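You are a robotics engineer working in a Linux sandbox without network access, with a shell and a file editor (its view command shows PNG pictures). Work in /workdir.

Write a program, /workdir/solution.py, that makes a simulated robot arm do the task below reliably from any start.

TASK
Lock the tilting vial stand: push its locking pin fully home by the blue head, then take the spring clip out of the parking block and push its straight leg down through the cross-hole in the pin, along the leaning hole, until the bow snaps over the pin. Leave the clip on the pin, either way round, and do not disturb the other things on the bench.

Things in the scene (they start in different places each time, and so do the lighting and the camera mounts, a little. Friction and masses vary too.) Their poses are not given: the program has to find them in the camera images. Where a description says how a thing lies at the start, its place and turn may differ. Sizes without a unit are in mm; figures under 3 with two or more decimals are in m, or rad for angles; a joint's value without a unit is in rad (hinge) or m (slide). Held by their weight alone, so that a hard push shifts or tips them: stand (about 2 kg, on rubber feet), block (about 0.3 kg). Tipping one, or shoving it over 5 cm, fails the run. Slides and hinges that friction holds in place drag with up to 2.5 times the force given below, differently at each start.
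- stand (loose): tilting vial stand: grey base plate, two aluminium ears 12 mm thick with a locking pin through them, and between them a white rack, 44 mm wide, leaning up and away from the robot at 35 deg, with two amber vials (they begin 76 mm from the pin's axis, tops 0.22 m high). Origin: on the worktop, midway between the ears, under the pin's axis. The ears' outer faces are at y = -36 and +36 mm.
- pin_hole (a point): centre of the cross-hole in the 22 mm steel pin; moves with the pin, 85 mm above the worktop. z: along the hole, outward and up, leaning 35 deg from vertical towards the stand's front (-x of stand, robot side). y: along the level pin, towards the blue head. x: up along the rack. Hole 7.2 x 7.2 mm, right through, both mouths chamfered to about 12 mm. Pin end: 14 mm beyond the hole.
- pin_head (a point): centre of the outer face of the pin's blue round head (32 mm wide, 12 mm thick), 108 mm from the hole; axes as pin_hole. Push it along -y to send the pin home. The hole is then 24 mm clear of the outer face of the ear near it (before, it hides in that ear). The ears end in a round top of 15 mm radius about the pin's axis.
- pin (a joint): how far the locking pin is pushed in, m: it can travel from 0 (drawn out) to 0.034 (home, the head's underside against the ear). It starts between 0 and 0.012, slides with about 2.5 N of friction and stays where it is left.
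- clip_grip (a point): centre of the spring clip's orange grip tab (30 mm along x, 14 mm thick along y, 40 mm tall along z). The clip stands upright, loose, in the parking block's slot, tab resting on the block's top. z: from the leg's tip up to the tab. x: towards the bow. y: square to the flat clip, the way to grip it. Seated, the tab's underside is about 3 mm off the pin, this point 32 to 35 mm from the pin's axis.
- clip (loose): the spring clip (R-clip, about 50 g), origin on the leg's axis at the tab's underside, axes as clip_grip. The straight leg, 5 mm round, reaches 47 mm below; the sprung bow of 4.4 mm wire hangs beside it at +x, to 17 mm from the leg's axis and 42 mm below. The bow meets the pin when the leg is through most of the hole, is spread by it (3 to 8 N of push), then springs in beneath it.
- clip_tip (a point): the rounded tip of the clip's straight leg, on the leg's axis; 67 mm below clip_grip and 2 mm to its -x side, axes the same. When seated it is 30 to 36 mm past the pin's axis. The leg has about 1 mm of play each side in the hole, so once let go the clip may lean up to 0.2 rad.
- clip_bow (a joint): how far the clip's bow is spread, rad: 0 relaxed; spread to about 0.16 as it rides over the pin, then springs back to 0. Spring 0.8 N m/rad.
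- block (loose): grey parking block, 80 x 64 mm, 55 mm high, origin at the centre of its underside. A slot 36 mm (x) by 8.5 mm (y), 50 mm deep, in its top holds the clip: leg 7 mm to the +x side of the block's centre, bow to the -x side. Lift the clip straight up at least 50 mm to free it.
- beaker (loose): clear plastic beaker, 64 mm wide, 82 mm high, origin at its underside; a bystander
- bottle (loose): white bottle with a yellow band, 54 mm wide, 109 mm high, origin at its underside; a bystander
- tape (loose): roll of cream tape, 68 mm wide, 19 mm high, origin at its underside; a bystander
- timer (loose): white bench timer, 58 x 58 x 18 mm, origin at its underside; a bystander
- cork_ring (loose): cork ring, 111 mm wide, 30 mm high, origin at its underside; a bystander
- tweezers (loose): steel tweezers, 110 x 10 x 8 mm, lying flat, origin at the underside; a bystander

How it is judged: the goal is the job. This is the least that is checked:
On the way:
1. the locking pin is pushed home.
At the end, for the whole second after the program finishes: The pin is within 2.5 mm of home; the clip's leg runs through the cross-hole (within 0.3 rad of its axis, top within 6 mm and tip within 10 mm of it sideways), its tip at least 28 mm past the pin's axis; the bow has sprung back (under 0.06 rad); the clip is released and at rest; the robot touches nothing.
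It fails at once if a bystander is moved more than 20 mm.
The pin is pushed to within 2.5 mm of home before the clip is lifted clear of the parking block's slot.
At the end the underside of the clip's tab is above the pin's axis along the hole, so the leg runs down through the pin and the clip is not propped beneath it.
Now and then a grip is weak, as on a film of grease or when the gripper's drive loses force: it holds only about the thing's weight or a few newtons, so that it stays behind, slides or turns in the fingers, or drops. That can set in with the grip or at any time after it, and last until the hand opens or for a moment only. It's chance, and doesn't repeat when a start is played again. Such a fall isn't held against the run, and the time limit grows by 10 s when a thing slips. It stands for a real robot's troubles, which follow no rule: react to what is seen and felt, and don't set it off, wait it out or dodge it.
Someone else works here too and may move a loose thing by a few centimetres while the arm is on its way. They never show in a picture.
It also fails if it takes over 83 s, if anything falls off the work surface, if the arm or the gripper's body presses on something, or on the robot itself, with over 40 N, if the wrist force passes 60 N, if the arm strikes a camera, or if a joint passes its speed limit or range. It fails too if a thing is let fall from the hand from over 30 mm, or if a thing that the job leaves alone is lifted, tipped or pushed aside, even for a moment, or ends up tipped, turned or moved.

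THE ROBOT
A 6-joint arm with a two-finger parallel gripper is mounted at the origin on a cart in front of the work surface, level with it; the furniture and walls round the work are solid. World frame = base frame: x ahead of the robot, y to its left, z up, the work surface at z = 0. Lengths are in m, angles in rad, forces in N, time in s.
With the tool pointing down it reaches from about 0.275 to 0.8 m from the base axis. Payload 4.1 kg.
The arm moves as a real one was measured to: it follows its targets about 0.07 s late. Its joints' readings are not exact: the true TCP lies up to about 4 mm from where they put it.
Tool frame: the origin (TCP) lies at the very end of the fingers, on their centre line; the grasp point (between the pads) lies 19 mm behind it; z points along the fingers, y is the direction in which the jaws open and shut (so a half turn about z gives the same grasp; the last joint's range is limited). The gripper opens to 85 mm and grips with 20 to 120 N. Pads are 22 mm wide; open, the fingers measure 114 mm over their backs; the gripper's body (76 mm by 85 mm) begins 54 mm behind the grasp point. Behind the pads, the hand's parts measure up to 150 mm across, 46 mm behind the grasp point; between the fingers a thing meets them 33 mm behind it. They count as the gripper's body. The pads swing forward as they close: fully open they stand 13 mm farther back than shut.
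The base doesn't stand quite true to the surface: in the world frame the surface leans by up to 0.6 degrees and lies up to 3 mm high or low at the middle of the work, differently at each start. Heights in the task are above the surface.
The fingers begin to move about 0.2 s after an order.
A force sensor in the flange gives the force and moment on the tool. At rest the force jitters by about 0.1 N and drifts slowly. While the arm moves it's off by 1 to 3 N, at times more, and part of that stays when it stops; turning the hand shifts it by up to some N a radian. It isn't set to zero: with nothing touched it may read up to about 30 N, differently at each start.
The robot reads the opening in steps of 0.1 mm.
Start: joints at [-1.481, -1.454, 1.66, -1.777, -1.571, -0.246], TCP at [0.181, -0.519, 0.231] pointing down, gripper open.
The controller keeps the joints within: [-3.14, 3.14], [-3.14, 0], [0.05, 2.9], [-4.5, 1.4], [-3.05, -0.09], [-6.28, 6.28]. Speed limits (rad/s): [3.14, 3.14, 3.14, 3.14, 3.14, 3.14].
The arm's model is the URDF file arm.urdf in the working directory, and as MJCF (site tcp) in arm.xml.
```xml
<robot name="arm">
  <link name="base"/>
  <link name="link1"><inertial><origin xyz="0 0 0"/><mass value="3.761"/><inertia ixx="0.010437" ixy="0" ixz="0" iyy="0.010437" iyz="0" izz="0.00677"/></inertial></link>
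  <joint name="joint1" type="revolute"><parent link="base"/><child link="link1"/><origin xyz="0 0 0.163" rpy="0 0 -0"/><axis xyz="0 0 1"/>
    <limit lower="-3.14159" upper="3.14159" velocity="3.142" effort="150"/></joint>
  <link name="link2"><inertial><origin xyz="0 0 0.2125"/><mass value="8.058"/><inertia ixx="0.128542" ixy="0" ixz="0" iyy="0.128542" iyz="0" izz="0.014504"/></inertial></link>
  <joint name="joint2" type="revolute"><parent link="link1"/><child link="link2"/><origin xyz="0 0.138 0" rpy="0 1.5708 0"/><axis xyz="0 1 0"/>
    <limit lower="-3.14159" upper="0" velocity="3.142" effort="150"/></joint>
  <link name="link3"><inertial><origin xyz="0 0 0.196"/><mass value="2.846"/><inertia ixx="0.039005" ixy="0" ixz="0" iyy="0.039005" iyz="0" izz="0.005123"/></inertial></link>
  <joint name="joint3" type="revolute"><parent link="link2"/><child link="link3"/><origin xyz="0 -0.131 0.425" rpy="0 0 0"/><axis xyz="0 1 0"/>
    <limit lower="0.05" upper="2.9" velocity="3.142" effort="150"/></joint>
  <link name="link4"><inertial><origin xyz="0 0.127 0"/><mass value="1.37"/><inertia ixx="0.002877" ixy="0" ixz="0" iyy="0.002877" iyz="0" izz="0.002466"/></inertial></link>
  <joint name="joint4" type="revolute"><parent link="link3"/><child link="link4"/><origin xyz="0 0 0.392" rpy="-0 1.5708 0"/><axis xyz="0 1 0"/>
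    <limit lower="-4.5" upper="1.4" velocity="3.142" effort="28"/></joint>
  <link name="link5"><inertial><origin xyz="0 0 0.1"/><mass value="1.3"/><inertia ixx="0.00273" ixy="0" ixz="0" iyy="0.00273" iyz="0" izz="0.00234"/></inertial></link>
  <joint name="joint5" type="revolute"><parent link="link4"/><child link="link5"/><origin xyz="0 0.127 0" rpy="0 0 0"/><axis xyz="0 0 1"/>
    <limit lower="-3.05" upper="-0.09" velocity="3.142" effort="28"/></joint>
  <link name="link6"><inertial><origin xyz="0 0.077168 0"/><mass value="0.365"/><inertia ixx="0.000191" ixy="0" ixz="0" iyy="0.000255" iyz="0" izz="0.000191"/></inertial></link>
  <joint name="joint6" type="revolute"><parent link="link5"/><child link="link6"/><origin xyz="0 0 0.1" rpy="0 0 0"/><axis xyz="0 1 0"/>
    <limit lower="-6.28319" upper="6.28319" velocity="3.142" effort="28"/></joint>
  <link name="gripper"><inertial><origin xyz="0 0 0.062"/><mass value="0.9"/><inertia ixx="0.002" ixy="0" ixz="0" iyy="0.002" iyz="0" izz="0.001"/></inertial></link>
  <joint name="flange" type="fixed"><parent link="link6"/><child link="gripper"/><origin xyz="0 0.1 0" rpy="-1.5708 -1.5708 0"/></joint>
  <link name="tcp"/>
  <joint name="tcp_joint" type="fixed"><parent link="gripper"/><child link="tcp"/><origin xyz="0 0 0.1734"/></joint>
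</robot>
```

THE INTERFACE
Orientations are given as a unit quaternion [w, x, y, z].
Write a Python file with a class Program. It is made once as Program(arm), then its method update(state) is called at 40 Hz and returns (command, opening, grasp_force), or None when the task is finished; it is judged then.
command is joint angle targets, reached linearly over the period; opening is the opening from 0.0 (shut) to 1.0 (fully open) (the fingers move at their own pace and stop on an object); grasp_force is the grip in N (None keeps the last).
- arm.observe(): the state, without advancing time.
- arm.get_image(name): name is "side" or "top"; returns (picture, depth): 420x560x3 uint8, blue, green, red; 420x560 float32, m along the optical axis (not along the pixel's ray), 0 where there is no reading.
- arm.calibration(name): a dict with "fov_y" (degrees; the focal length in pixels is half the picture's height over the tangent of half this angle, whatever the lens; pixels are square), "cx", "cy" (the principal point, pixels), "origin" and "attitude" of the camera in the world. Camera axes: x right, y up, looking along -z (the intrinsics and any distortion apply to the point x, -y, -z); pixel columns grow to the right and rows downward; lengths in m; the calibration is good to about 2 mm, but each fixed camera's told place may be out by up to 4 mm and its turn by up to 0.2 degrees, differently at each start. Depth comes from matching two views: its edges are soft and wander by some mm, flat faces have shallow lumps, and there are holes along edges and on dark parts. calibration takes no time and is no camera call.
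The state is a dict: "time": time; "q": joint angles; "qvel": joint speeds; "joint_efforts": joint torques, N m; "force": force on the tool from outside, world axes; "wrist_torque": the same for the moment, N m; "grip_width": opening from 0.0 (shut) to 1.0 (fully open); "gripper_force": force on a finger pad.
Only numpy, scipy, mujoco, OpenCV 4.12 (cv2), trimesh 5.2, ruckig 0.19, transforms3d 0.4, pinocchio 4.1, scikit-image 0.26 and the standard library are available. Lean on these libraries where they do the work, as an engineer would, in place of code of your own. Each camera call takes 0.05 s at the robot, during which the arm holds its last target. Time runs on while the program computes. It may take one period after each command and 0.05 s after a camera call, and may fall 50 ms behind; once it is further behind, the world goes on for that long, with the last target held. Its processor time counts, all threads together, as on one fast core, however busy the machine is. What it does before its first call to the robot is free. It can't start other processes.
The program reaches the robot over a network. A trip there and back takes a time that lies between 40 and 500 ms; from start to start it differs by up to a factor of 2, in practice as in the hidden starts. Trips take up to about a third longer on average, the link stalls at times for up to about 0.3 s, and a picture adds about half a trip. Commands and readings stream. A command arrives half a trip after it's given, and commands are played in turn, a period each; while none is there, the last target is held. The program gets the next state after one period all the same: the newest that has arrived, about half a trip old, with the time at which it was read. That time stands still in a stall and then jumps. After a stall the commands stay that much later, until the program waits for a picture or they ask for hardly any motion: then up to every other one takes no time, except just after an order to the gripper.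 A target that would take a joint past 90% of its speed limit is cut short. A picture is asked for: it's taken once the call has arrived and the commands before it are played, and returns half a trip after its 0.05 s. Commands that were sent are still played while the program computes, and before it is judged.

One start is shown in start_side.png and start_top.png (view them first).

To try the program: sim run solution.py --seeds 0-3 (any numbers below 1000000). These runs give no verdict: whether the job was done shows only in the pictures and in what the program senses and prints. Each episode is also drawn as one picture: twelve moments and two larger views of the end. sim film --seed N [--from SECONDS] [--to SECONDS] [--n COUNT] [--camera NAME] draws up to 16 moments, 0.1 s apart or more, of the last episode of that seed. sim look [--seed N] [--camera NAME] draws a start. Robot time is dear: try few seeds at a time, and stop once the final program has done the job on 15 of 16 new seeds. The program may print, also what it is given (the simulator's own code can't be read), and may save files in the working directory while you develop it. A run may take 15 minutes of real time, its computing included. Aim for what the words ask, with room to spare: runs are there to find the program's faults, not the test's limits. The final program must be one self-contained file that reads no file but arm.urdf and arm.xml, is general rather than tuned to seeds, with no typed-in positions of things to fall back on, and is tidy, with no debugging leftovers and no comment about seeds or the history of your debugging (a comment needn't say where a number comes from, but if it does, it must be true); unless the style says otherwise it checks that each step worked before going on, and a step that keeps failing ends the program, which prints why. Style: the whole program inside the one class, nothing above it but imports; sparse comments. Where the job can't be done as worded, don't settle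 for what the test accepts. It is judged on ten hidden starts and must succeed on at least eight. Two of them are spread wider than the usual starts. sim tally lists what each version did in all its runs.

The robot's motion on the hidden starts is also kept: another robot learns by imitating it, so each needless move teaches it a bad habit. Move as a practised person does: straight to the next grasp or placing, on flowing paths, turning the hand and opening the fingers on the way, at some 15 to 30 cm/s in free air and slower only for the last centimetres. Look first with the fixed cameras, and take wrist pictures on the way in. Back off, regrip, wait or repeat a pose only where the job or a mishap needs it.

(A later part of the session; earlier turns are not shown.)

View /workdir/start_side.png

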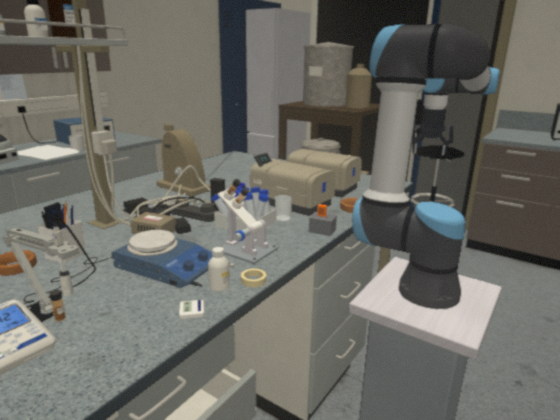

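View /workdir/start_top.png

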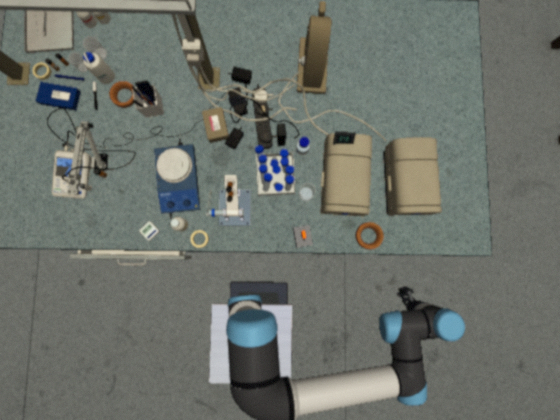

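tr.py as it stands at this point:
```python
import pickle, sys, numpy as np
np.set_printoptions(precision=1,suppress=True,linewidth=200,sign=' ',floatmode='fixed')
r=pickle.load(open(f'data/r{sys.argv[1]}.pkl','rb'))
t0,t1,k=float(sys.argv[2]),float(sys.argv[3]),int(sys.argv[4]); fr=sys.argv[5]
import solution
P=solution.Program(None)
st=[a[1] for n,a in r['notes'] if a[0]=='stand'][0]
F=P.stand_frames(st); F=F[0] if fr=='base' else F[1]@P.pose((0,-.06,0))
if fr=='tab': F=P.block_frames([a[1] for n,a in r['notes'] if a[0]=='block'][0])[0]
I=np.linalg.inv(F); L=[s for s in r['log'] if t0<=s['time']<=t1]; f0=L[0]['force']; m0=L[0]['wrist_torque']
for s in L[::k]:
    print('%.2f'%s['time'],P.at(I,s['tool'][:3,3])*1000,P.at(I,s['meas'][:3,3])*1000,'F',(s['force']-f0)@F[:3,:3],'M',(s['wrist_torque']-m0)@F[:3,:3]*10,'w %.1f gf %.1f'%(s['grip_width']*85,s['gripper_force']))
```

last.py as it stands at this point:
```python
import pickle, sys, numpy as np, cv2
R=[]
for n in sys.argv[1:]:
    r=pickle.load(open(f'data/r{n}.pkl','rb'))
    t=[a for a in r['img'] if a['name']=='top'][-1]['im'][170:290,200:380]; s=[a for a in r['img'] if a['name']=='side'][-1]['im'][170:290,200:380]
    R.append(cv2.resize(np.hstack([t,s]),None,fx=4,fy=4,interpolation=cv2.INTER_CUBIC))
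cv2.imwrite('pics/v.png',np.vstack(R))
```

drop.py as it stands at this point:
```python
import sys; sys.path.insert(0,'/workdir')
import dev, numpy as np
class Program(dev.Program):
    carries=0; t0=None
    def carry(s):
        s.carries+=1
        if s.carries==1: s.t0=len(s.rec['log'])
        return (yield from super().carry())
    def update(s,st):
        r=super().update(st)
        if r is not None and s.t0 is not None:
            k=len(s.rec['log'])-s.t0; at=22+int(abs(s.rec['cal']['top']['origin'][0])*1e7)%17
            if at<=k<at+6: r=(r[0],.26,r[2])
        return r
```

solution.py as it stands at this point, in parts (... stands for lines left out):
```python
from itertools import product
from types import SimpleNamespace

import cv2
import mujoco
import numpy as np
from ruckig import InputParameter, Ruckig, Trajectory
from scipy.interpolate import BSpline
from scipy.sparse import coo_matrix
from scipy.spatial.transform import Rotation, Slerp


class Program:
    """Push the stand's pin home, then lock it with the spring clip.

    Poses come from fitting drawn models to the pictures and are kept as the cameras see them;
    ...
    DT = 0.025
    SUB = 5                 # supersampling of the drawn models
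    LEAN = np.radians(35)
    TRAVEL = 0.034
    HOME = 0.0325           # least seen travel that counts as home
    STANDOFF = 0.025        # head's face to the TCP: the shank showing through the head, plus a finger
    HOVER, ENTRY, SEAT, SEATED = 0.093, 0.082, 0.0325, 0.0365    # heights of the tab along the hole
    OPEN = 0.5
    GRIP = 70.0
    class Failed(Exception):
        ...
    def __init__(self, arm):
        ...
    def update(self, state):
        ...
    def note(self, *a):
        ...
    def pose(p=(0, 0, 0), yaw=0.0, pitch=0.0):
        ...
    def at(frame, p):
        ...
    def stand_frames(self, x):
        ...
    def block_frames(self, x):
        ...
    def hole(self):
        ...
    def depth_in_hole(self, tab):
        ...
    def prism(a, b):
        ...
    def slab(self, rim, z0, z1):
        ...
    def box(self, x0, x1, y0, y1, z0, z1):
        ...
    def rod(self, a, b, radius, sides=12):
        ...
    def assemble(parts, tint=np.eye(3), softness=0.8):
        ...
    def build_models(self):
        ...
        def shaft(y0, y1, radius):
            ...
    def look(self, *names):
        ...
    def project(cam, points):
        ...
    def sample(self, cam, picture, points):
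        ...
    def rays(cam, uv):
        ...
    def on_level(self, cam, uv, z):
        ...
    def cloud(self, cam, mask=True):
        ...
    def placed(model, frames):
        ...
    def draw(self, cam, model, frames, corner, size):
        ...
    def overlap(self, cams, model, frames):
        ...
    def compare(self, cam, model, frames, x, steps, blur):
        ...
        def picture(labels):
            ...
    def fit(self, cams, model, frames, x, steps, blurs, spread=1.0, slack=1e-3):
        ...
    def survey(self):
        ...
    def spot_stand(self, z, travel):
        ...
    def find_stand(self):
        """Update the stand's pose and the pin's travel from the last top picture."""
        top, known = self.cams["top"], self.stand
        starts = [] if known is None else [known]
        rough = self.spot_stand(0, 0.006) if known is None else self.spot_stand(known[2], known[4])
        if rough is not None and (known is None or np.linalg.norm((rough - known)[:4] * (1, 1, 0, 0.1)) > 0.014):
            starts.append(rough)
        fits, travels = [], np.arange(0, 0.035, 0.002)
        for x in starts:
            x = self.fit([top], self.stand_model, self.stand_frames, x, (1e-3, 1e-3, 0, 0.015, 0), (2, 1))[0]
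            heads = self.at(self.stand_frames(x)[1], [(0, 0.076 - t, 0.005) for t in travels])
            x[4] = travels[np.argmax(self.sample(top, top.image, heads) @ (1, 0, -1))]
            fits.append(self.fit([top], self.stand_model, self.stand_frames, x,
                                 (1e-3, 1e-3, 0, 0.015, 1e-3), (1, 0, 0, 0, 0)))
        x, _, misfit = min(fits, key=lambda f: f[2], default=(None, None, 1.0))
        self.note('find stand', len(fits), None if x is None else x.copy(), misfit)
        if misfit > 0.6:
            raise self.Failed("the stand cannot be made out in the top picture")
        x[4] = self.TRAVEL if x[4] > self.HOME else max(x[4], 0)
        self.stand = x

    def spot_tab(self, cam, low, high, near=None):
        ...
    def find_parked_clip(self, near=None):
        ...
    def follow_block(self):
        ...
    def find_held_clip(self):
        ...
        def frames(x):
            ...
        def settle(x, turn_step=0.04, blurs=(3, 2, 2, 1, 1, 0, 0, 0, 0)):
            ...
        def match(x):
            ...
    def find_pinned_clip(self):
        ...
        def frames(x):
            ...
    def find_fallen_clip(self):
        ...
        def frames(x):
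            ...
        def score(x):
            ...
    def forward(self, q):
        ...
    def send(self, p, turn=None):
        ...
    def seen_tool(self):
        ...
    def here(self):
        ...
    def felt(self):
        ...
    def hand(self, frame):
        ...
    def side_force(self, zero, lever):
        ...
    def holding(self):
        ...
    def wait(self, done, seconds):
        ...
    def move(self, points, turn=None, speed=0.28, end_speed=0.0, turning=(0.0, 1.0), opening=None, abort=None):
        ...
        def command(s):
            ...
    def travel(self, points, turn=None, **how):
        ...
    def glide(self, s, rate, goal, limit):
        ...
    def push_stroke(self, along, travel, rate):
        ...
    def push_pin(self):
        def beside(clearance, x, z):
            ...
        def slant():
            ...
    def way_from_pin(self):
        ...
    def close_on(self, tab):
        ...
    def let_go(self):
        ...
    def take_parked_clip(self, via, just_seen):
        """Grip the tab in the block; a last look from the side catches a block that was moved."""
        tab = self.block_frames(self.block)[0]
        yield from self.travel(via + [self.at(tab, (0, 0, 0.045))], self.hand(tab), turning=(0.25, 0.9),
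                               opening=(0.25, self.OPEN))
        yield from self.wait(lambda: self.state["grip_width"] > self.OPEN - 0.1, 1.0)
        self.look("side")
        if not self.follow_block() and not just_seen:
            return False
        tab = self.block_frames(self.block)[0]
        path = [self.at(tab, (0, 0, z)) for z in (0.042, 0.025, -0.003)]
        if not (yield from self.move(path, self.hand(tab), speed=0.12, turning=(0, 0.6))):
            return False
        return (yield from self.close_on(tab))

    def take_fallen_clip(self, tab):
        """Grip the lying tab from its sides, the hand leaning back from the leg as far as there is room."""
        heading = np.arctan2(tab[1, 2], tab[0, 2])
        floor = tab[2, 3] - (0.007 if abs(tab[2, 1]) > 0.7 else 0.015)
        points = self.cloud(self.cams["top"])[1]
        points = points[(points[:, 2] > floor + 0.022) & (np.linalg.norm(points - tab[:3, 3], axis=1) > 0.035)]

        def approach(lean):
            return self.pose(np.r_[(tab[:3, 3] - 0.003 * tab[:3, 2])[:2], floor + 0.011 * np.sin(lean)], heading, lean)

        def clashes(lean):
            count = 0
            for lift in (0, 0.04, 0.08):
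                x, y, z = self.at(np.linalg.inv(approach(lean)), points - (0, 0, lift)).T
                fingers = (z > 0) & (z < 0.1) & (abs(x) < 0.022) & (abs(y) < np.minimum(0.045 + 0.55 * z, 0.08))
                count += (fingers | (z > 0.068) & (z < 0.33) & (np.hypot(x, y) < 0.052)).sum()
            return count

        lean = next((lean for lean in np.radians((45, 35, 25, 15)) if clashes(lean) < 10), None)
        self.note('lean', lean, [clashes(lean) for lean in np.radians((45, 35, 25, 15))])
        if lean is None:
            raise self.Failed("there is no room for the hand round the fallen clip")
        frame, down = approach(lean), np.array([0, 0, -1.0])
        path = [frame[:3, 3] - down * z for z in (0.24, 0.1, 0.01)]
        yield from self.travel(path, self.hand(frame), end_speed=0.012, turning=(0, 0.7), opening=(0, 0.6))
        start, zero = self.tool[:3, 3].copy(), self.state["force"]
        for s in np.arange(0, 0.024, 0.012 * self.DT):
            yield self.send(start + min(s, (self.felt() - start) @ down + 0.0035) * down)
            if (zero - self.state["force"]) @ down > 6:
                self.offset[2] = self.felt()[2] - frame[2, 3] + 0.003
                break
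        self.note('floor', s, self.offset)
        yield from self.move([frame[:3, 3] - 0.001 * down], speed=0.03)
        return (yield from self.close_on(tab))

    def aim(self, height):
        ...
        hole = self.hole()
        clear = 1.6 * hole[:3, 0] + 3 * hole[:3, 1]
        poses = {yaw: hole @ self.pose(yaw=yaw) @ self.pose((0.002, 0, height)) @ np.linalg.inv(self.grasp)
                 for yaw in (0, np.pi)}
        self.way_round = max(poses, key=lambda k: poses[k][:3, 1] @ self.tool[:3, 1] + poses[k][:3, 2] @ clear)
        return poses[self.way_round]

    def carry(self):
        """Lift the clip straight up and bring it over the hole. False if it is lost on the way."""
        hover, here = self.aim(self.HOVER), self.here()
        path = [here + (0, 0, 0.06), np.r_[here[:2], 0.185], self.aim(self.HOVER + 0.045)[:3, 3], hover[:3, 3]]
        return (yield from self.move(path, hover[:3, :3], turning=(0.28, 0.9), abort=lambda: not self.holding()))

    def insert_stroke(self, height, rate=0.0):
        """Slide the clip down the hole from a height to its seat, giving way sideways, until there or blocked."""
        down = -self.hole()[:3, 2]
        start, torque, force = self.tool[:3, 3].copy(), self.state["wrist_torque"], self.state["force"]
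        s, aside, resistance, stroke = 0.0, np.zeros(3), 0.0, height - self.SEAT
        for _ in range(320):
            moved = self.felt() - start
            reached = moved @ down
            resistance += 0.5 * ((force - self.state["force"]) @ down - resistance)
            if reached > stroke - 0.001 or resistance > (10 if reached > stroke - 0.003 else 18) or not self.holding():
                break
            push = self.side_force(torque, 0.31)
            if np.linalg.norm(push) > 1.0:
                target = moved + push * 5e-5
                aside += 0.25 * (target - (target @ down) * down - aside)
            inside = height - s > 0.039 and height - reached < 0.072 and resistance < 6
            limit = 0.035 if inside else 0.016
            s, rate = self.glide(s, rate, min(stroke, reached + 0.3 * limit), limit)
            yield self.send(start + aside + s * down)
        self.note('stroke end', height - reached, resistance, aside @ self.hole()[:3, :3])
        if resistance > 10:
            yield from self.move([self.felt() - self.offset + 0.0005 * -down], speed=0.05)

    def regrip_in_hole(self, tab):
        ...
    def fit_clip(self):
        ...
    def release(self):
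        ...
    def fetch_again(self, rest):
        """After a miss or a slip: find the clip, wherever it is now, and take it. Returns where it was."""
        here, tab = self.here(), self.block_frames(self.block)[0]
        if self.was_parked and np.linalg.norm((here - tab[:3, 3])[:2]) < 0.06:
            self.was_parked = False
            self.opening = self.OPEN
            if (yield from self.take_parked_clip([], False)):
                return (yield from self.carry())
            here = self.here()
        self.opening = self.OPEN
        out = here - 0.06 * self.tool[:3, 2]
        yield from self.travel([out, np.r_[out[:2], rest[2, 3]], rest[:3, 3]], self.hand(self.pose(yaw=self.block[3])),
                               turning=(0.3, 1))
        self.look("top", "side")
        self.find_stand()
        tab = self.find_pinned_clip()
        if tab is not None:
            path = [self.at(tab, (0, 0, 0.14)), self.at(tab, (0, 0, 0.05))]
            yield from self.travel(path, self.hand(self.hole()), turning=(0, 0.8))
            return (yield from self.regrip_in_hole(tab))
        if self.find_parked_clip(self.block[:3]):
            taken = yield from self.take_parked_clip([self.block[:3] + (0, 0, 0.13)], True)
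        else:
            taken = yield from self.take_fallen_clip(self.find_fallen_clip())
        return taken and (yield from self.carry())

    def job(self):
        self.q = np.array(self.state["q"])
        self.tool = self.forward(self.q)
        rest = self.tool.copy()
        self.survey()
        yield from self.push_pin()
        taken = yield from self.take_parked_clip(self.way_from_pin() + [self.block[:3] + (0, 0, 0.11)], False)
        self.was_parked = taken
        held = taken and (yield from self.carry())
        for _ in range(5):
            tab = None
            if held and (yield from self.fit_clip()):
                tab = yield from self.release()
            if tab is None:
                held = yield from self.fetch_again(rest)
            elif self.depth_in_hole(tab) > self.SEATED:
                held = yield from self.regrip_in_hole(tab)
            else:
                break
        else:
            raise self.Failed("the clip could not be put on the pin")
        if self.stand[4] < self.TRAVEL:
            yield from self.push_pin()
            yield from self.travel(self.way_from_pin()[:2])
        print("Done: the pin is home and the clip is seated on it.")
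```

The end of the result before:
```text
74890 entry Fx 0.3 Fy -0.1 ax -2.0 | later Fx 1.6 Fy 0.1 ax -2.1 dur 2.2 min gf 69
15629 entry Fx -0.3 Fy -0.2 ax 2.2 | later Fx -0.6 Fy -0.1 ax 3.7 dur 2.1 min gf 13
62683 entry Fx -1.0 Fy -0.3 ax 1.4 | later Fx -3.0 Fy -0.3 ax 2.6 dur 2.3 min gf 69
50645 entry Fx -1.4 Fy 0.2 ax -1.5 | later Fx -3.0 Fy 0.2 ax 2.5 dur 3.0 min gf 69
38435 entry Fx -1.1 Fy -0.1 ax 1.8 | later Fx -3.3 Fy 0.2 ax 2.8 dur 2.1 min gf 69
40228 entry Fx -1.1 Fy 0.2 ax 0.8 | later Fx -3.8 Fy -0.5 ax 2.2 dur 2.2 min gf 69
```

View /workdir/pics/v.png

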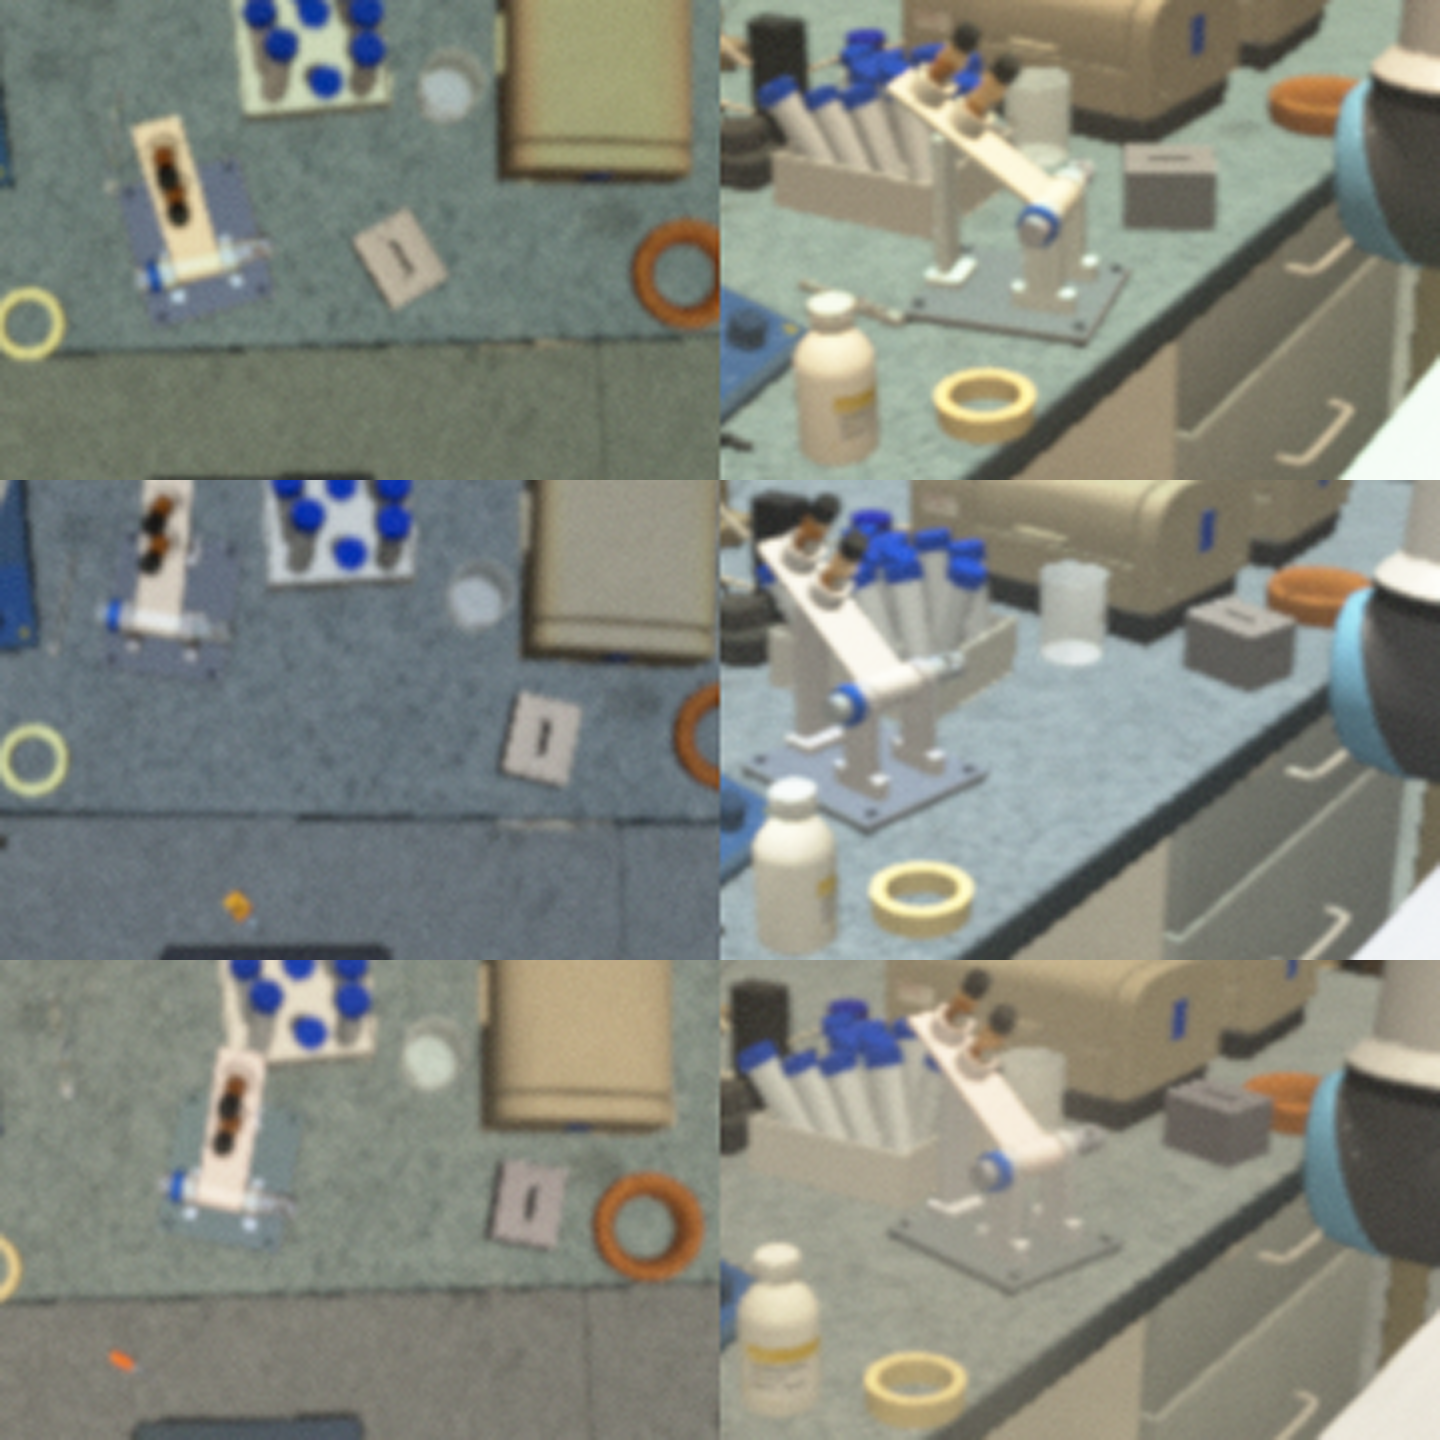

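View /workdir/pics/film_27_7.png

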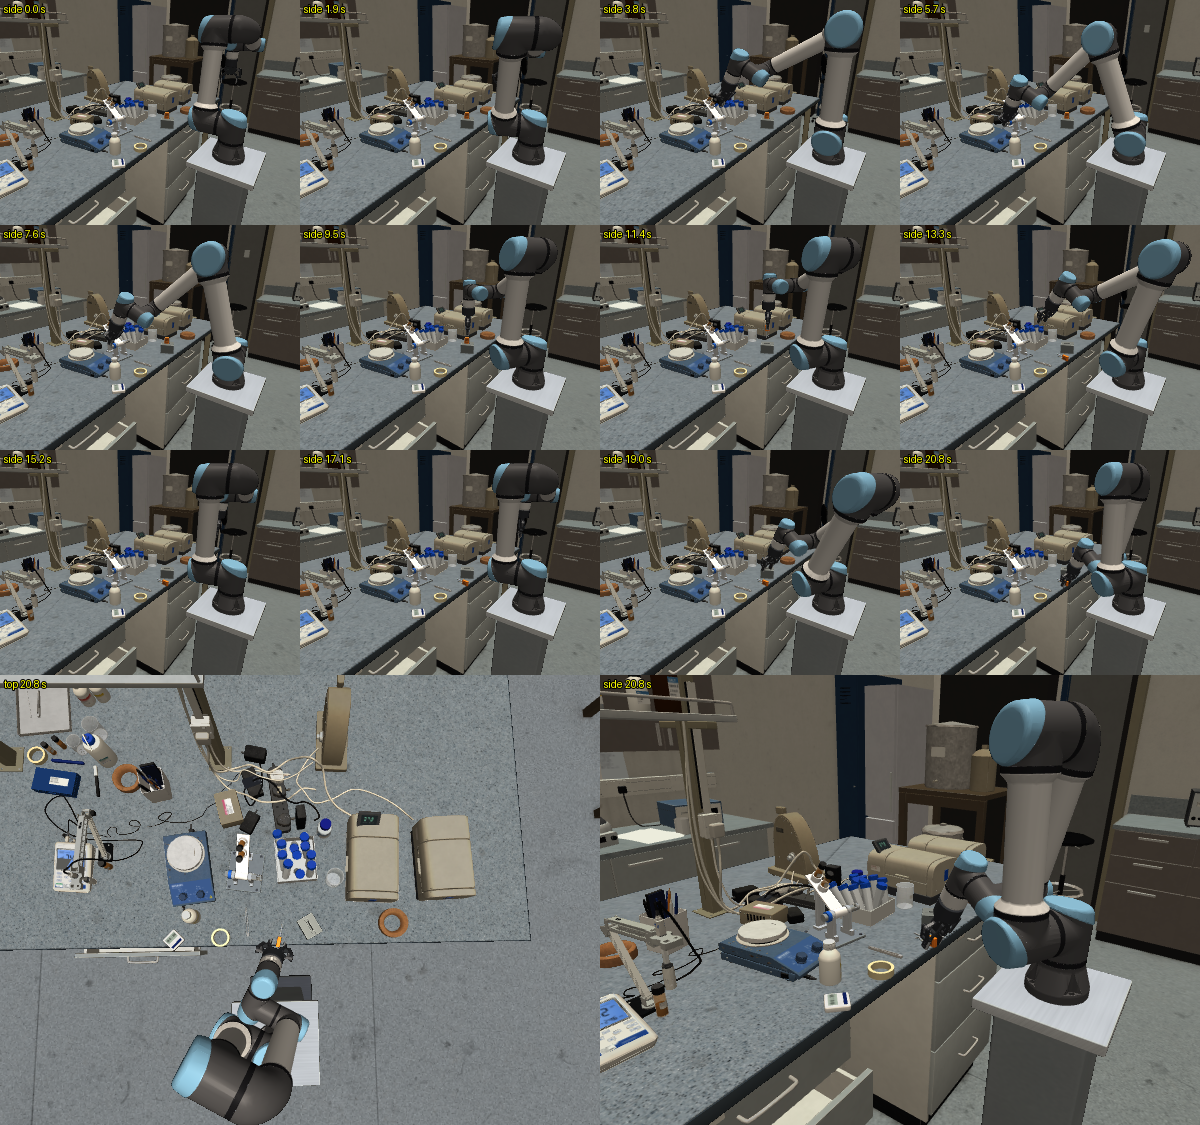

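```bash
cd /workdir; python tr.py 63651 20.1 21 1 base | head -24; python - <<'E'
s=open('solution.py').read()
def rep(a,b):
    global s
    assert s.count(a)==1,(s.count(a),a); s=s.replace(a,b)
a=s.index("    def carry(self):"); b=s.index("    def insert_stroke")
s=s[:a]+'''    def carry(self, parked):
        """Lift the clip straight up and bring it over the hole, low and tilting late. False if the grip fails."""
        hover, above, start = self.aim(self.HOVER), self.aim(self.HOVER + 0.02)[:3, 3], self.here()
        top = self.cams["top"]
        points = self.cloud(top)[1]
        way = start[:2] + np.linspace(0.2, 0.7, 10)[:, None] * (above - start)[:2]
        below = points[(cdist(points[:, :2], way).min(1) < 0.03) & (points[:, 2] < 0.11)
                       & (cdist(points[:, :2], [start[:2], above[:2]]).min(1) > 0.07)]
        level = max(0.155 if parked else 0.2, below[:, 2].max(initial=0) + 0.115)
        path = [np.r_[start[:2], level - 0.03], np.r_[start[:2], level], above, hover[:3, 3]]

        def in_slot():
            return parked and self.here()[2] - start[2] < 0.04

        def slipping():
            return not self.holding() or in_slot() and self.state["gripper_force"] < 0.2 * self.GRIP

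        if (yield from self.move(path, hover[:3, :3], turning=(0.4 if parked else 0.3, 0.95), abort=slipping)):
            return True
        if self.holding():
            if self.here()[2] - start[2] > 0.024:
                yield from self.move([start + (0, 0, 0.024)], speed=0.1)
            yield from self.let_go()
        return False

'''+s[b:]
rep("from scipy.spatial.transform","from scipy.spatial.distance import cdist\nfrom scipy.spatial.transform")
rep('''        if self.holding():
            if self.here()[2]''','''        if self.holding():
            if np.linalg.norm((self.here() - start)[:2]) > 0.01:
                raise self.Failed("the clip ran into something")
            if self.here()[2]''')
rep('''                return (yield from self.carry())
''','''                return (yield from self.carry(True))
''')
rep('''        if self.find_parked_clip(self.block[:3]):
            taken = yield from self.take_parked_clip([self.block[:3] + (0, 0, 0.13)], True)
        else:
            taken = yield from self.take_fallen_clip(self.find_fallen_clip())
        return taken and (yield from self.carry())
''','''        if self.find_parked_clip(self.block[:3]):
            self.was_parked = yield from self.take_parked_clip([self.block[:3] + (0, 0, 0.13)], True)
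            return self.was_parked and (yield from self.carry(True))
        return (yield from self.take_fallen_clip(self.find_fallen_clip())) and (yield from self.carry(False))
''')
rep('''            self.was_parked = False
            self.opening = self.OPEN
            if (yield from self.take_parked_clip([], False)):
''','''            self.opening = self.OPEN
            self.was_parked = yield from self.take_parked_clip([], False)
            if self.was_parked:
''')
rep("held = taken and (yield from self.carry())","held = taken and (yield from self.carry(True))")
a=s.index("        path = [frame[:3, 3] - down * z for z"); b=s.index("        return (yield from self.close_on(tab))\n\n    def aim")
s=s[:a]+'''        path = [frame[:3, 3] - down * z for z in (0.24, 0.1, 0.007)]
        yield from self.travel(path, self.hand(frame), turning=(0, 0.7), opening=(0, 0.6))
        yield from self.wait(lambda: np.linalg.norm(self.felt() - self.tool[:3, 3]) < 0.0003, 0.6)
        start, zero = self.tool[:3, 3].copy(), self.state["force"]
        for s in np.arange(0, 0.02, 0.006 * self.DT):
            yield self.send(start + min(s, (self.felt() - start) @ down + 0.0013) * down)
            if (zero - self.state["force"]) @ down > 5:
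                break
        self.note('floor', s, self.felt() - self.offset - frame[:3, 3])
        # The pads swing forward as they close.
        lifted = self.felt() - 0.0035 * down
        self.offset = self.offset + (lifted - self.offset - frame[:3, 3])[2] * -down + 0.001 * down
        for u in np.linspace(0.4, 1, 6):
            yield self.send(lifted + (1 - u) * 0.0035 * down)
'''+s[b:]
rep('''            inside = height - s > 0.039 and height - reached < 0.072 and resistance < 6
            limit = 0.035 if inside else 0.016
''','''            limit = 0.04 if height - reached < 0.072 and resistance < 6 else 0.016
''')
open('solution.py','w').write(s)
s=open('drop.py').read()
s=s.replace("def carry(s):","def carry(s,p):").replace("super().carry()","super().carry(p)").replace("at=22+int(abs(s.rec['cal']['top']['origin'][0])*1e7)%17","at=20+int(abs(s.rec['cal']['top']['origin'][0])*1e7)%11")
open('drop.py','w').write(s)
E
sim run drop.py --seeds 3-4 | grep -v "find stand"; sim run drop.py --seeds 7 | grep -v "find stand"
```

```text
20.10 [-198.2 -362.3  229.2] [-182.3 -321.1  228.7] F [ 0.0  0.0  0.0] M [ 0.0  0.0  0.0] w 42.5 gf 0.0
20.12 [-200.7 -368.9  229.2] [-184.8 -327.6  228.8] F [-0.0 -0.9  0.6] M [-0.1 -0.2 -0.1] w 42.5 gf 0.0
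20.14 [-203.2 -375.4  229.3] [-186.5 -332.0  228.9] F [-0.2  1.5  1.5] M [ 0.1 -0.4  0.2] w 42.5 gf 0.0
20.18 [-205.7 -381.9  229.3] [-189.8 -340.7  229.0] F [ 3.2 -0.4  1.6] M [-0.2 -0.5  0.0] w 42.5 gf 0.0
20.20 [-208.2 -388.4  229.4] [-192.3 -347.2  229.1] F [ 1.4  1.0  1.1] M [-0.1 -0.8  0.3] w 42.5 gf 0.0
20.23 [-210.8 -395.0  229.4] [-194.8 -353.7  229.1] F [ 2.7  1.5  0.3] M [-0.3 -0.9  0.2] w 42.5 gf 0.0
20.25 [-213.3 -401.5  229.5] [-197.3 -360.2  229.2] F [ 2.1  0.1  0.9] M [-0.2 -1.0  0.3] w 42.5 gf 0.0
20.27 [-215.8 -408.0  229.5] [-199.8 -366.8  229.3] F [ 1.1  0.5  0.2] M [-0.4 -1.2  0.3] w 42.5 gf 0.0
20.29 [-218.3 -414.5  229.6] [-201.5 -371.1  229.3] F [-0.4 -1.2  0.9] M [-0.4 -1.3  0.3] w 42.5 gf 0.0
20.32 [-220.8 -421.1  229.6] [-204.8 -379.8  229.4] F [ 0.5 -2.0  0.6] M [-0.5 -1.5  0.2] w 42.5 gf 0.0
20.35 [-223.3 -427.6  229.7] [-207.3 -386.3  229.4] F [ 0.0 -0.8  0.3] M [-0.5 -1.7  0.2] w 42.5 gf 0.0
20.38 [-225.8 -434.1  229.7] [-209.9 -392.9  229.5] F [ 1.0 -1.2 -0.6] M [-0.7 -1.8  0.4] w 42.5 gf 0.0
20.40 [-228.3 -440.7  229.7] [-212.4 -399.4  229.5] F [ 1.1  0.4 -0.6] M [-0.5 -2.2  0.5] w 42.5 gf 0.0
20.43 [-230.8 -447.2  229.8] [-214.9 -405.9  229.6] F [ 0.1 -0.4 -0.2] M [-0.6 -2.2  0.5] w 42.5 gf 0.0
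20.45 [-233.3 -453.7  229.8] [-217.4 -412.4  229.6] F [ 1.3 -2.5 -0.2] M [-0.6 -2.6  0.5] w 42.5 gf 0.0
20.48 [-235.8 -460.2  229.9] [-219.9 -418.9  229.7] F [-0.6 -2.5  0.4] M [-0.7 -2.7  0.5] w 42.5 gf 0.0
20.50 [-238.3 -466.8  229.9] [-222.4 -425.5  229.7] F [ 0.3 -2.5 -1.0] M [-0.8 -2.9  0.5] w 42.5 gf 0.0
20.52 [-240.8 -473.3  229.9] [-224.9 -432.0  229.8] F [ 0.7 -2.1 -0.4] M [-0.7 -3.2  0.8] w 42.5 gf 0.0
20.55 [-243.4 -479.8  229.9] [-227.4 -438.5  229.8] F [ 0.7 -2.2 -0.5] M [-0.9 -3.3  0.7] w 42.5 gf 0.0
20.57 [-245.9 -486.3  230.0] [-229.9 -445.0  229.8] F [ 1.2 -3.7  0.3] M [-1.0 -3.5  0.7] w 42.5 gf 0.0
20.60 [-248.4 -492.9  230.0] [-232.4 -451.6  229.9] F [ 2.8 -2.5  0.5] M [-0.8 -3.8  0.7] w 42.5 gf 0.0
20.62 [-250.9 -499.4  230.0] [-234.9 -458.1  229.9] F [ 1.3 -3.5 -1.1] M [-0.9 -3.9  0.7] w 42.5 gf 0.0
20.65 [-253.4 -505.9  230.1] [-237.4 -464.6  229.9] F [ 1.6 -2.5  0.7] M [-0.9 -4.2  0.8] w 42.5 gf 0.0
20.68 [-255.9 -512.4  230.1] [-239.9 -471.1  230.0] F [ 1.3 -2.3  0.4] M [-1.0 -4.2  0.9] w 42.5 gf 0.0
seed 3: ran (31.04 s, 1.19 s of it while the program computed)
  peaks (forces smoothed over 0.04 s; joint_speed as a share of its limit): {'wrist_N': 15.39, 'joint_speed': 0.59}; upsets: ['stand was moved 25 mm at 2.9 s']
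  printed:
    0.00 stand [ 0.5269  0.1074 -0.0014  0.0327  0.0038] [ 0.2276 -0.1058 -0.3745 -1.2351]
    0.00 block [ 0.4541 -0.1943  0.071   3.0062  0.0049  0.0161] 2 0.2196 [np.float32(0.8173912), np.float32(0.806782)]
    7.12 push 0.0126 0.0431 0.0438 4.8263 6.0044
    7.12 offset along 0.0014
    9.53 follow block [ 0.454  -0.1948  0.071   3.0163  0.0051  0.0161] [-0.0001 -0.0005  0.      0.0101  0.0002  0.    ] 0.2419 0.8185
    10.95 grip 12.6734 69.2399
    12.23 aborted
    15.01 fallen [ 0.4421 -0.0118  0.0062  0.8705  0.    ] 0.7837 0.5738
    15.01 fallen [ 0.4398 -0.0092  0.0028  0.8708  1.5708] 1.0738 0.846
    15.01 fallen [ 0.4431 -0.0132  0.0054  0.8609  3.1416] 0.7631 0.574
    15.01 fallen [ 0.44   -0.0093  0.0029  0.8788  4.7124] 1.0114 0.8452
    15.01 lean 0.4363 [np.int64(380), np.int64(58), np.int64(0), np.int64(0)]
    20.62 floor 0.0098 [ 0.0001 -0.     -0.0018]
    21.24 grip 27.834 70.7561
    24.55 held [-0.0017 -0.0016  0.0018 -0.0005 -0.0036 -0.0817] 0.8378
    24.55 tab in hole frame [-0.0037 -0.0014  0.0914]
    27.39 stroke end 0.0333 0.189 [-0.0006 -0.     -0.    ]
    27.39 held [-0.0018 -0.001  -0.0022  0.0007  0.0007 -0.1182] 0.8222
    27.39 held again [-0.0011 -0.001  -0.0026  0.0002  0.0013 -0.1086] 0.8223
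    27.39 tab in hole frame [-0.0035 -0.002   0.0314]
    29.23 pinned [-0.0078 -0.0012  0.0272 -0.1631] 0.8416
    Done: the pin is home and the clip is seated on it.
    rec 74890
seed 4: ran (16.04 s, 0.57 s of it while the program computed)
  peaks (forces smoothed over 0.04 s; joint_speed as a share of its limit): {'wrist_N': 8.01, 'joint_speed': 0.58}
  printed:
    0.00 stand [ 0.4456  0.0455 -0.0031 -0.2063  0.0048] [-0.5476  1.179   0.8533 -1.6392]
    0.00 block [ 0.5351 -0.1833  0.0681 -2.5137  0.0045  0.0019] 2 0.2628 [np.float32(0.7434403), np.float32(0.7439433)]
    6.64 push 0.0166 0.0458 0.0466 3.9793 4.8208
    6.64 offset along -0.0026
    8.92 follow block [ 0.5372 -0.1859  0.0681 -2.4885  0.0041  0.0019] [ 0.0021 -0.0026  0.      0.0253 -0.0004  0.    ] 0.5131 0.7949
    10.28 grip 13.1471 68.693
    11.61 aborted
    14.16 fallen [ 0.4794 -0.1165  0.0165  5.3706  0.    ] 0.8798 0.5918
    14.16 fallen [ 0.4803 -0.1146  0.0135  2.3934  1.5708] 0.6893 0.4202
    14.16 fallen [ 0.4804 -0.1169  0.0173  5.3783  3.1416] 0.9022 0.5675
    14.16 fallen [ 0.4797 -0.1148  0.0137  2.145   4.7124] 0.7036 0.4328
    14.16 lean None [np.int64(445), np.int64(146), np.int64(73), np.int64(16)]
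    Stopped: there is no room for the hand round the fallen clip
    rec 15629
seed 3 drawn, picture: /workdir/pics/film_29_3.png
seed 4 drawn, picture: /workdir/pics/film_29_4.png
2 run
seed 7: stopped at 11.22 s: the force at the wrist passed 60 N (11.22 s, 0.2 s of it while the program computed)
  peaks (forces smoothed over 0.04 s; joint_speed as a share of its limit): {'wrist_N': 60.75, 'joint_speed': 0.46}
  printed:
    0.00 stand [ 0.6034  0.1124  0.0009 -0.1485  0.0048] [ 0.7789 -0.5388 -0.5149 -0.7659]
    0.00 block [ 0.425  -0.1279  0.0713 -2.6542  0.005   0.0087] 2 0.1928 [np.float32(0.8045114), np.float32(0.8215753)]
    6.83 push 0.0167 0.0459 0.0468 2.985 4.6597
    6.83 offset along -0.0027
    9.08 follow block [ 0.4257 -0.1279  0.0713 -2.6544  0.0055  0.0087] [ 0.0007 -0.      0.     -0.0002  0.0005  0.    ] 0.2375 0.8228
    10.45 grip 12.7918 69.539
    10.88 aborted
    11.15 aborted
seed 7 drawn, picture: /workdir/pics/film_30_7.png
1 run
```

```bash
cd /workdir; ls -la --time-style=full-iso data/r63651.pkl; python tr.py 63651 10.3 11.3 1 tab; python last.py 15629; sim film --seed 7 --from 10.4 --to 11.2 --n 8 --camera side
```

```text
-rw-r--r-- 1 agent agent 47847159 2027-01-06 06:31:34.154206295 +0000 data/r63651.pkl
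10.31 [ 1.6  2.2 -3.0] [ 1.7  2.0 -2.8] F [ 0.0  0.0  0.0] M [ 0.0  0.0  0.0] w 42.5 gf 0.0
10.33 [ 1.6  2.2 -3.0] [ 1.7  2.0 -3.0] F [ 0.1  0.5 -0.0] M [ 0.1 -0.0  0.1] w 42.5 gf 0.0
10.36 [ 1.6  2.2 -3.0] [ 1.7  2.1 -3.1] F [ 0.1  0.6  0.3] M [ 0.2 -0.1  0.1] w 42.5 gf 0.0
10.38 [ 1.6  2.2 -3.0] [ 1.6  2.1 -3.1] F [ 0.3  0.5  0.3] M [ 0.2  0.0  0.0] w 42.5 gf 0.0
10.41 [ 1.6  2.2 -3.0] [ 1.6  2.1 -3.1] F [ 0.1  0.6  0.5] M [ 0.1 -0.0  0.0] w 42.5 gf 0.0
10.43 [ 1.6  2.2 -3.0] [ 1.6  2.1 -3.1] F [-0.1  0.6  0.4] M [-0.0  0.0  0.1] w 42.5 gf 0.0
10.46 [ 1.6  2.2 -3.0] [ 1.6  2.2 -3.1] F [ 0.1  0.5  0.3] M [ 0.0 -0.0  0.1] w 42.5 gf 0.0
10.48 [ 1.6  2.2 -3.0] [ 1.6  2.2 -3.0] F [-0.0  0.3  0.4] M [ 0.2 -0.1 -0.0] w 42.5 gf 0.0
10.51 [ 1.6  2.2 -3.0] [ 1.6  2.2 -3.0] F [ 0.1  0.3  0.4] M [ 0.1 -0.0  0.1] w 42.5 gf 0.0
10.53 [ 1.6  2.2 -3.0] [ 1.6  2.2 -3.0] F [-0.0  0.2  0.4] M [ 0.0 -0.0  0.1] w 40.0 gf 0.0
10.56 [ 1.6  2.2 -3.0] [ 1.6  2.2 -3.0] F [-0.1  0.2  0.3] M [ 0.2 -0.0  0.1] w 36.6 gf 0.0
10.58 [ 1.6  2.2 -3.0] [ 1.6  2.2 -3.0] F [-0.0  0.1  0.2] M [ 0.1  0.1  0.2] w 32.9 gf 0.0
10.61 [ 1.6  2.2 -3.0] [ 1.6  2.2 -3.0] F [-0.2  0.2  0.4] M [ 0.0  0.0  0.1] w 29.3 gf 0.0
10.63 [ 1.6  2.2 -3.0] [ 1.6  2.2 -3.0] F [ 0.1  0.4  0.3] M [ 0.1  0.0  0.2] w 25.6 gf 0.0
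10.66 [ 1.6  2.2 -3.0] [ 1.6  2.2 -3.0] F [-0.1  0.4  0.2] M [ 0.1  0.0  0.2] w 21.8 gf 0.0
10.68 [ 1.6  2.2 -3.0] [ 1.6  2.2 -3.0] F [ 0.3  0.4  0.5] M [ 0.7 -0.3  0.0] w 18.1 gf 0.1
10.71 [ 1.6  2.2 -3.0] [ 1.6  2.2 -3.0] F [ 0.5  0.5  1.5] M [ 3.9 -0.5  0.1] w 14.3 gf 1.2
10.73 [ 1.6  2.2 -3.0] [ 1.5  2.4 -2.8] F [ 0.9  0.0  3.4] M [-0.8 -2.4  0.2] w 12.8 gf 69.5
10.76 [ 1.6  2.2 -2.9] [ 1.5  2.3 -2.8] F [ 1.0  0.5  2.7] M [ 0.5 -1.5  0.2] w 12.8 gf 69.5
10.78 [ 1.6  2.2 -2.6] [ 1.6  2.3 -2.8] F [ 0.9  0.6  2.7] M [ 0.8 -1.4  0.1] w 12.8 gf 69.5
10.81 [ 1.6  2.2 -2.2] [ 1.6  2.3 -2.8] F [ 0.8  0.6  2.6] M [ 0.9 -1.3  0.1] w 12.8 gf 69.5
10.83 [ 1.6  2.2 -1.3] [ 1.5  2.3 -2.8] F [ 0.7  0.7  2.8] M [ 0.9 -1.2  0.3] w 12.8 gf 69.5
10.86 [ 1.6  2.2 -0.1] [ 1.5  2.3 -2.8] F [ 0.8  0.8  2.5] M [ 1.1 -1.0  0.1] w 12.8 gf 69.5
10.88 [ 1.6  2.2  1.5] [ 1.5  2.3 -2.8] F [ 0.4  1.0  1.2] M [ 2.2 -0.2  0.1] w 12.8 gf 69.3
10.91 [ 1.6  2.2  3.6] [ 1.6  2.3 -2.8] F [ 0.1  1.1 -0.7] M [ 2.9  0.4  0.1] w 12.8 gf 69.0
10.93 [ 1.6  2.2  6.1] [ 1.6  2.2 -2.6] F [-0.4  1.0 -0.7] M [ 2.5  0.3  0.1] w 12.8 gf 69.0
10.96 [ 1.6  2.2  9.1] [ 1.6  2.2 -2.2] F [-0.3  0.9 -1.6] M [ 2.6  0.1  0.4] w 12.8 gf 69.0
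10.98 [  1.6   2.2  12.5] [ 1.7  2.1 -1.5] F [-0.8  1.0 -1.6] M [ 2.7 -0.1  0.3] w 12.8 gf 69.0
11.01 [  1.6   2.2  16.4] [ 1.7  2.1 -0.4] F [-1.5  1.0 -2.0] M [ 2.7  0.1  0.1] w 12.8 gf 69.0
11.03 [  1.6   2.2  20.7] [ 1.7  2.1  1.0] F [-1.1  1.2 -1.8] M [ 2.7  0.0  0.2] w 12.8 gf 69.0
11.06 [  1.6   2.2  25.4] [ 1.7  2.0  3.0] F [-0.6  0.6 -2.0] M [ 2.7 -0.0  0.3] w 12.8 gf 69.0
11.08 [  1.6   2.2  30.6] [ 1.7  2.0  5.3] F [-0.3  1.2 -2.7] M [ 2.5 -0.0  0.2] w 12.8 gf 69.0
11.11 [  1.6   2.2  36.1] [ 1.7  2.0  8.1] F [ 0.0  1.1 -3.6] M [ 2.5 -0.2  0.1] w 12.8 gf 69.0
11.13 [  1.6   2.2  41.8] [  1.7   2.0  11.4] F [ 0.1  0.0 -2.7] M [ 1.7 -0.1  0.4] w 12.8 gf 69.0
11.16 [  1.6   2.2  47.8] [  1.7   2.0  15.1] F [ 0.2  0.4 -2.1] M [ 1.0  0.0 -0.0] w 12.8 gf 69.0
11.18 [  1.6   2.2  53.8] [  1.7   2.0  19.2] F [ 0.3 -0.4 -1.5] M [ 0.5  0.1  0.1] w 12.8 gf 69.0
11.21 [  1.6   2.2  59.8] [  1.7   2.0  23.8] F [ 1.8 -0.4 -1.5] M [ 0.2 -0.4  0.2] w 12.8 gf 69.0
11.23 [  1.6   2.2  65.8] [  1.7   2.0  28.8] F [ 1.2 -0.3 -1.3] M [ 0.1 -0.2  0.1] w 12.8 gf 69.0
11.26 [  1.6   2.2  71.9] [  1.7   2.0  34.1] F [ 0.9  1.0  0.1] M [ 0.4 -0.4 -0.1] w 12.8 gf 69.0
11.28 [  1.6   2.2  77.9] [  1.7   2.0  39.7] F [ 0.8  0.4 -0.9] M [ 0.3 -0.1  0.1] w 12.8 gf 69.0
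picture: /workdir/pics/part_0_7.png
```

View /workdir/pics/part_0_7.png

View /workdir/pics/v.png

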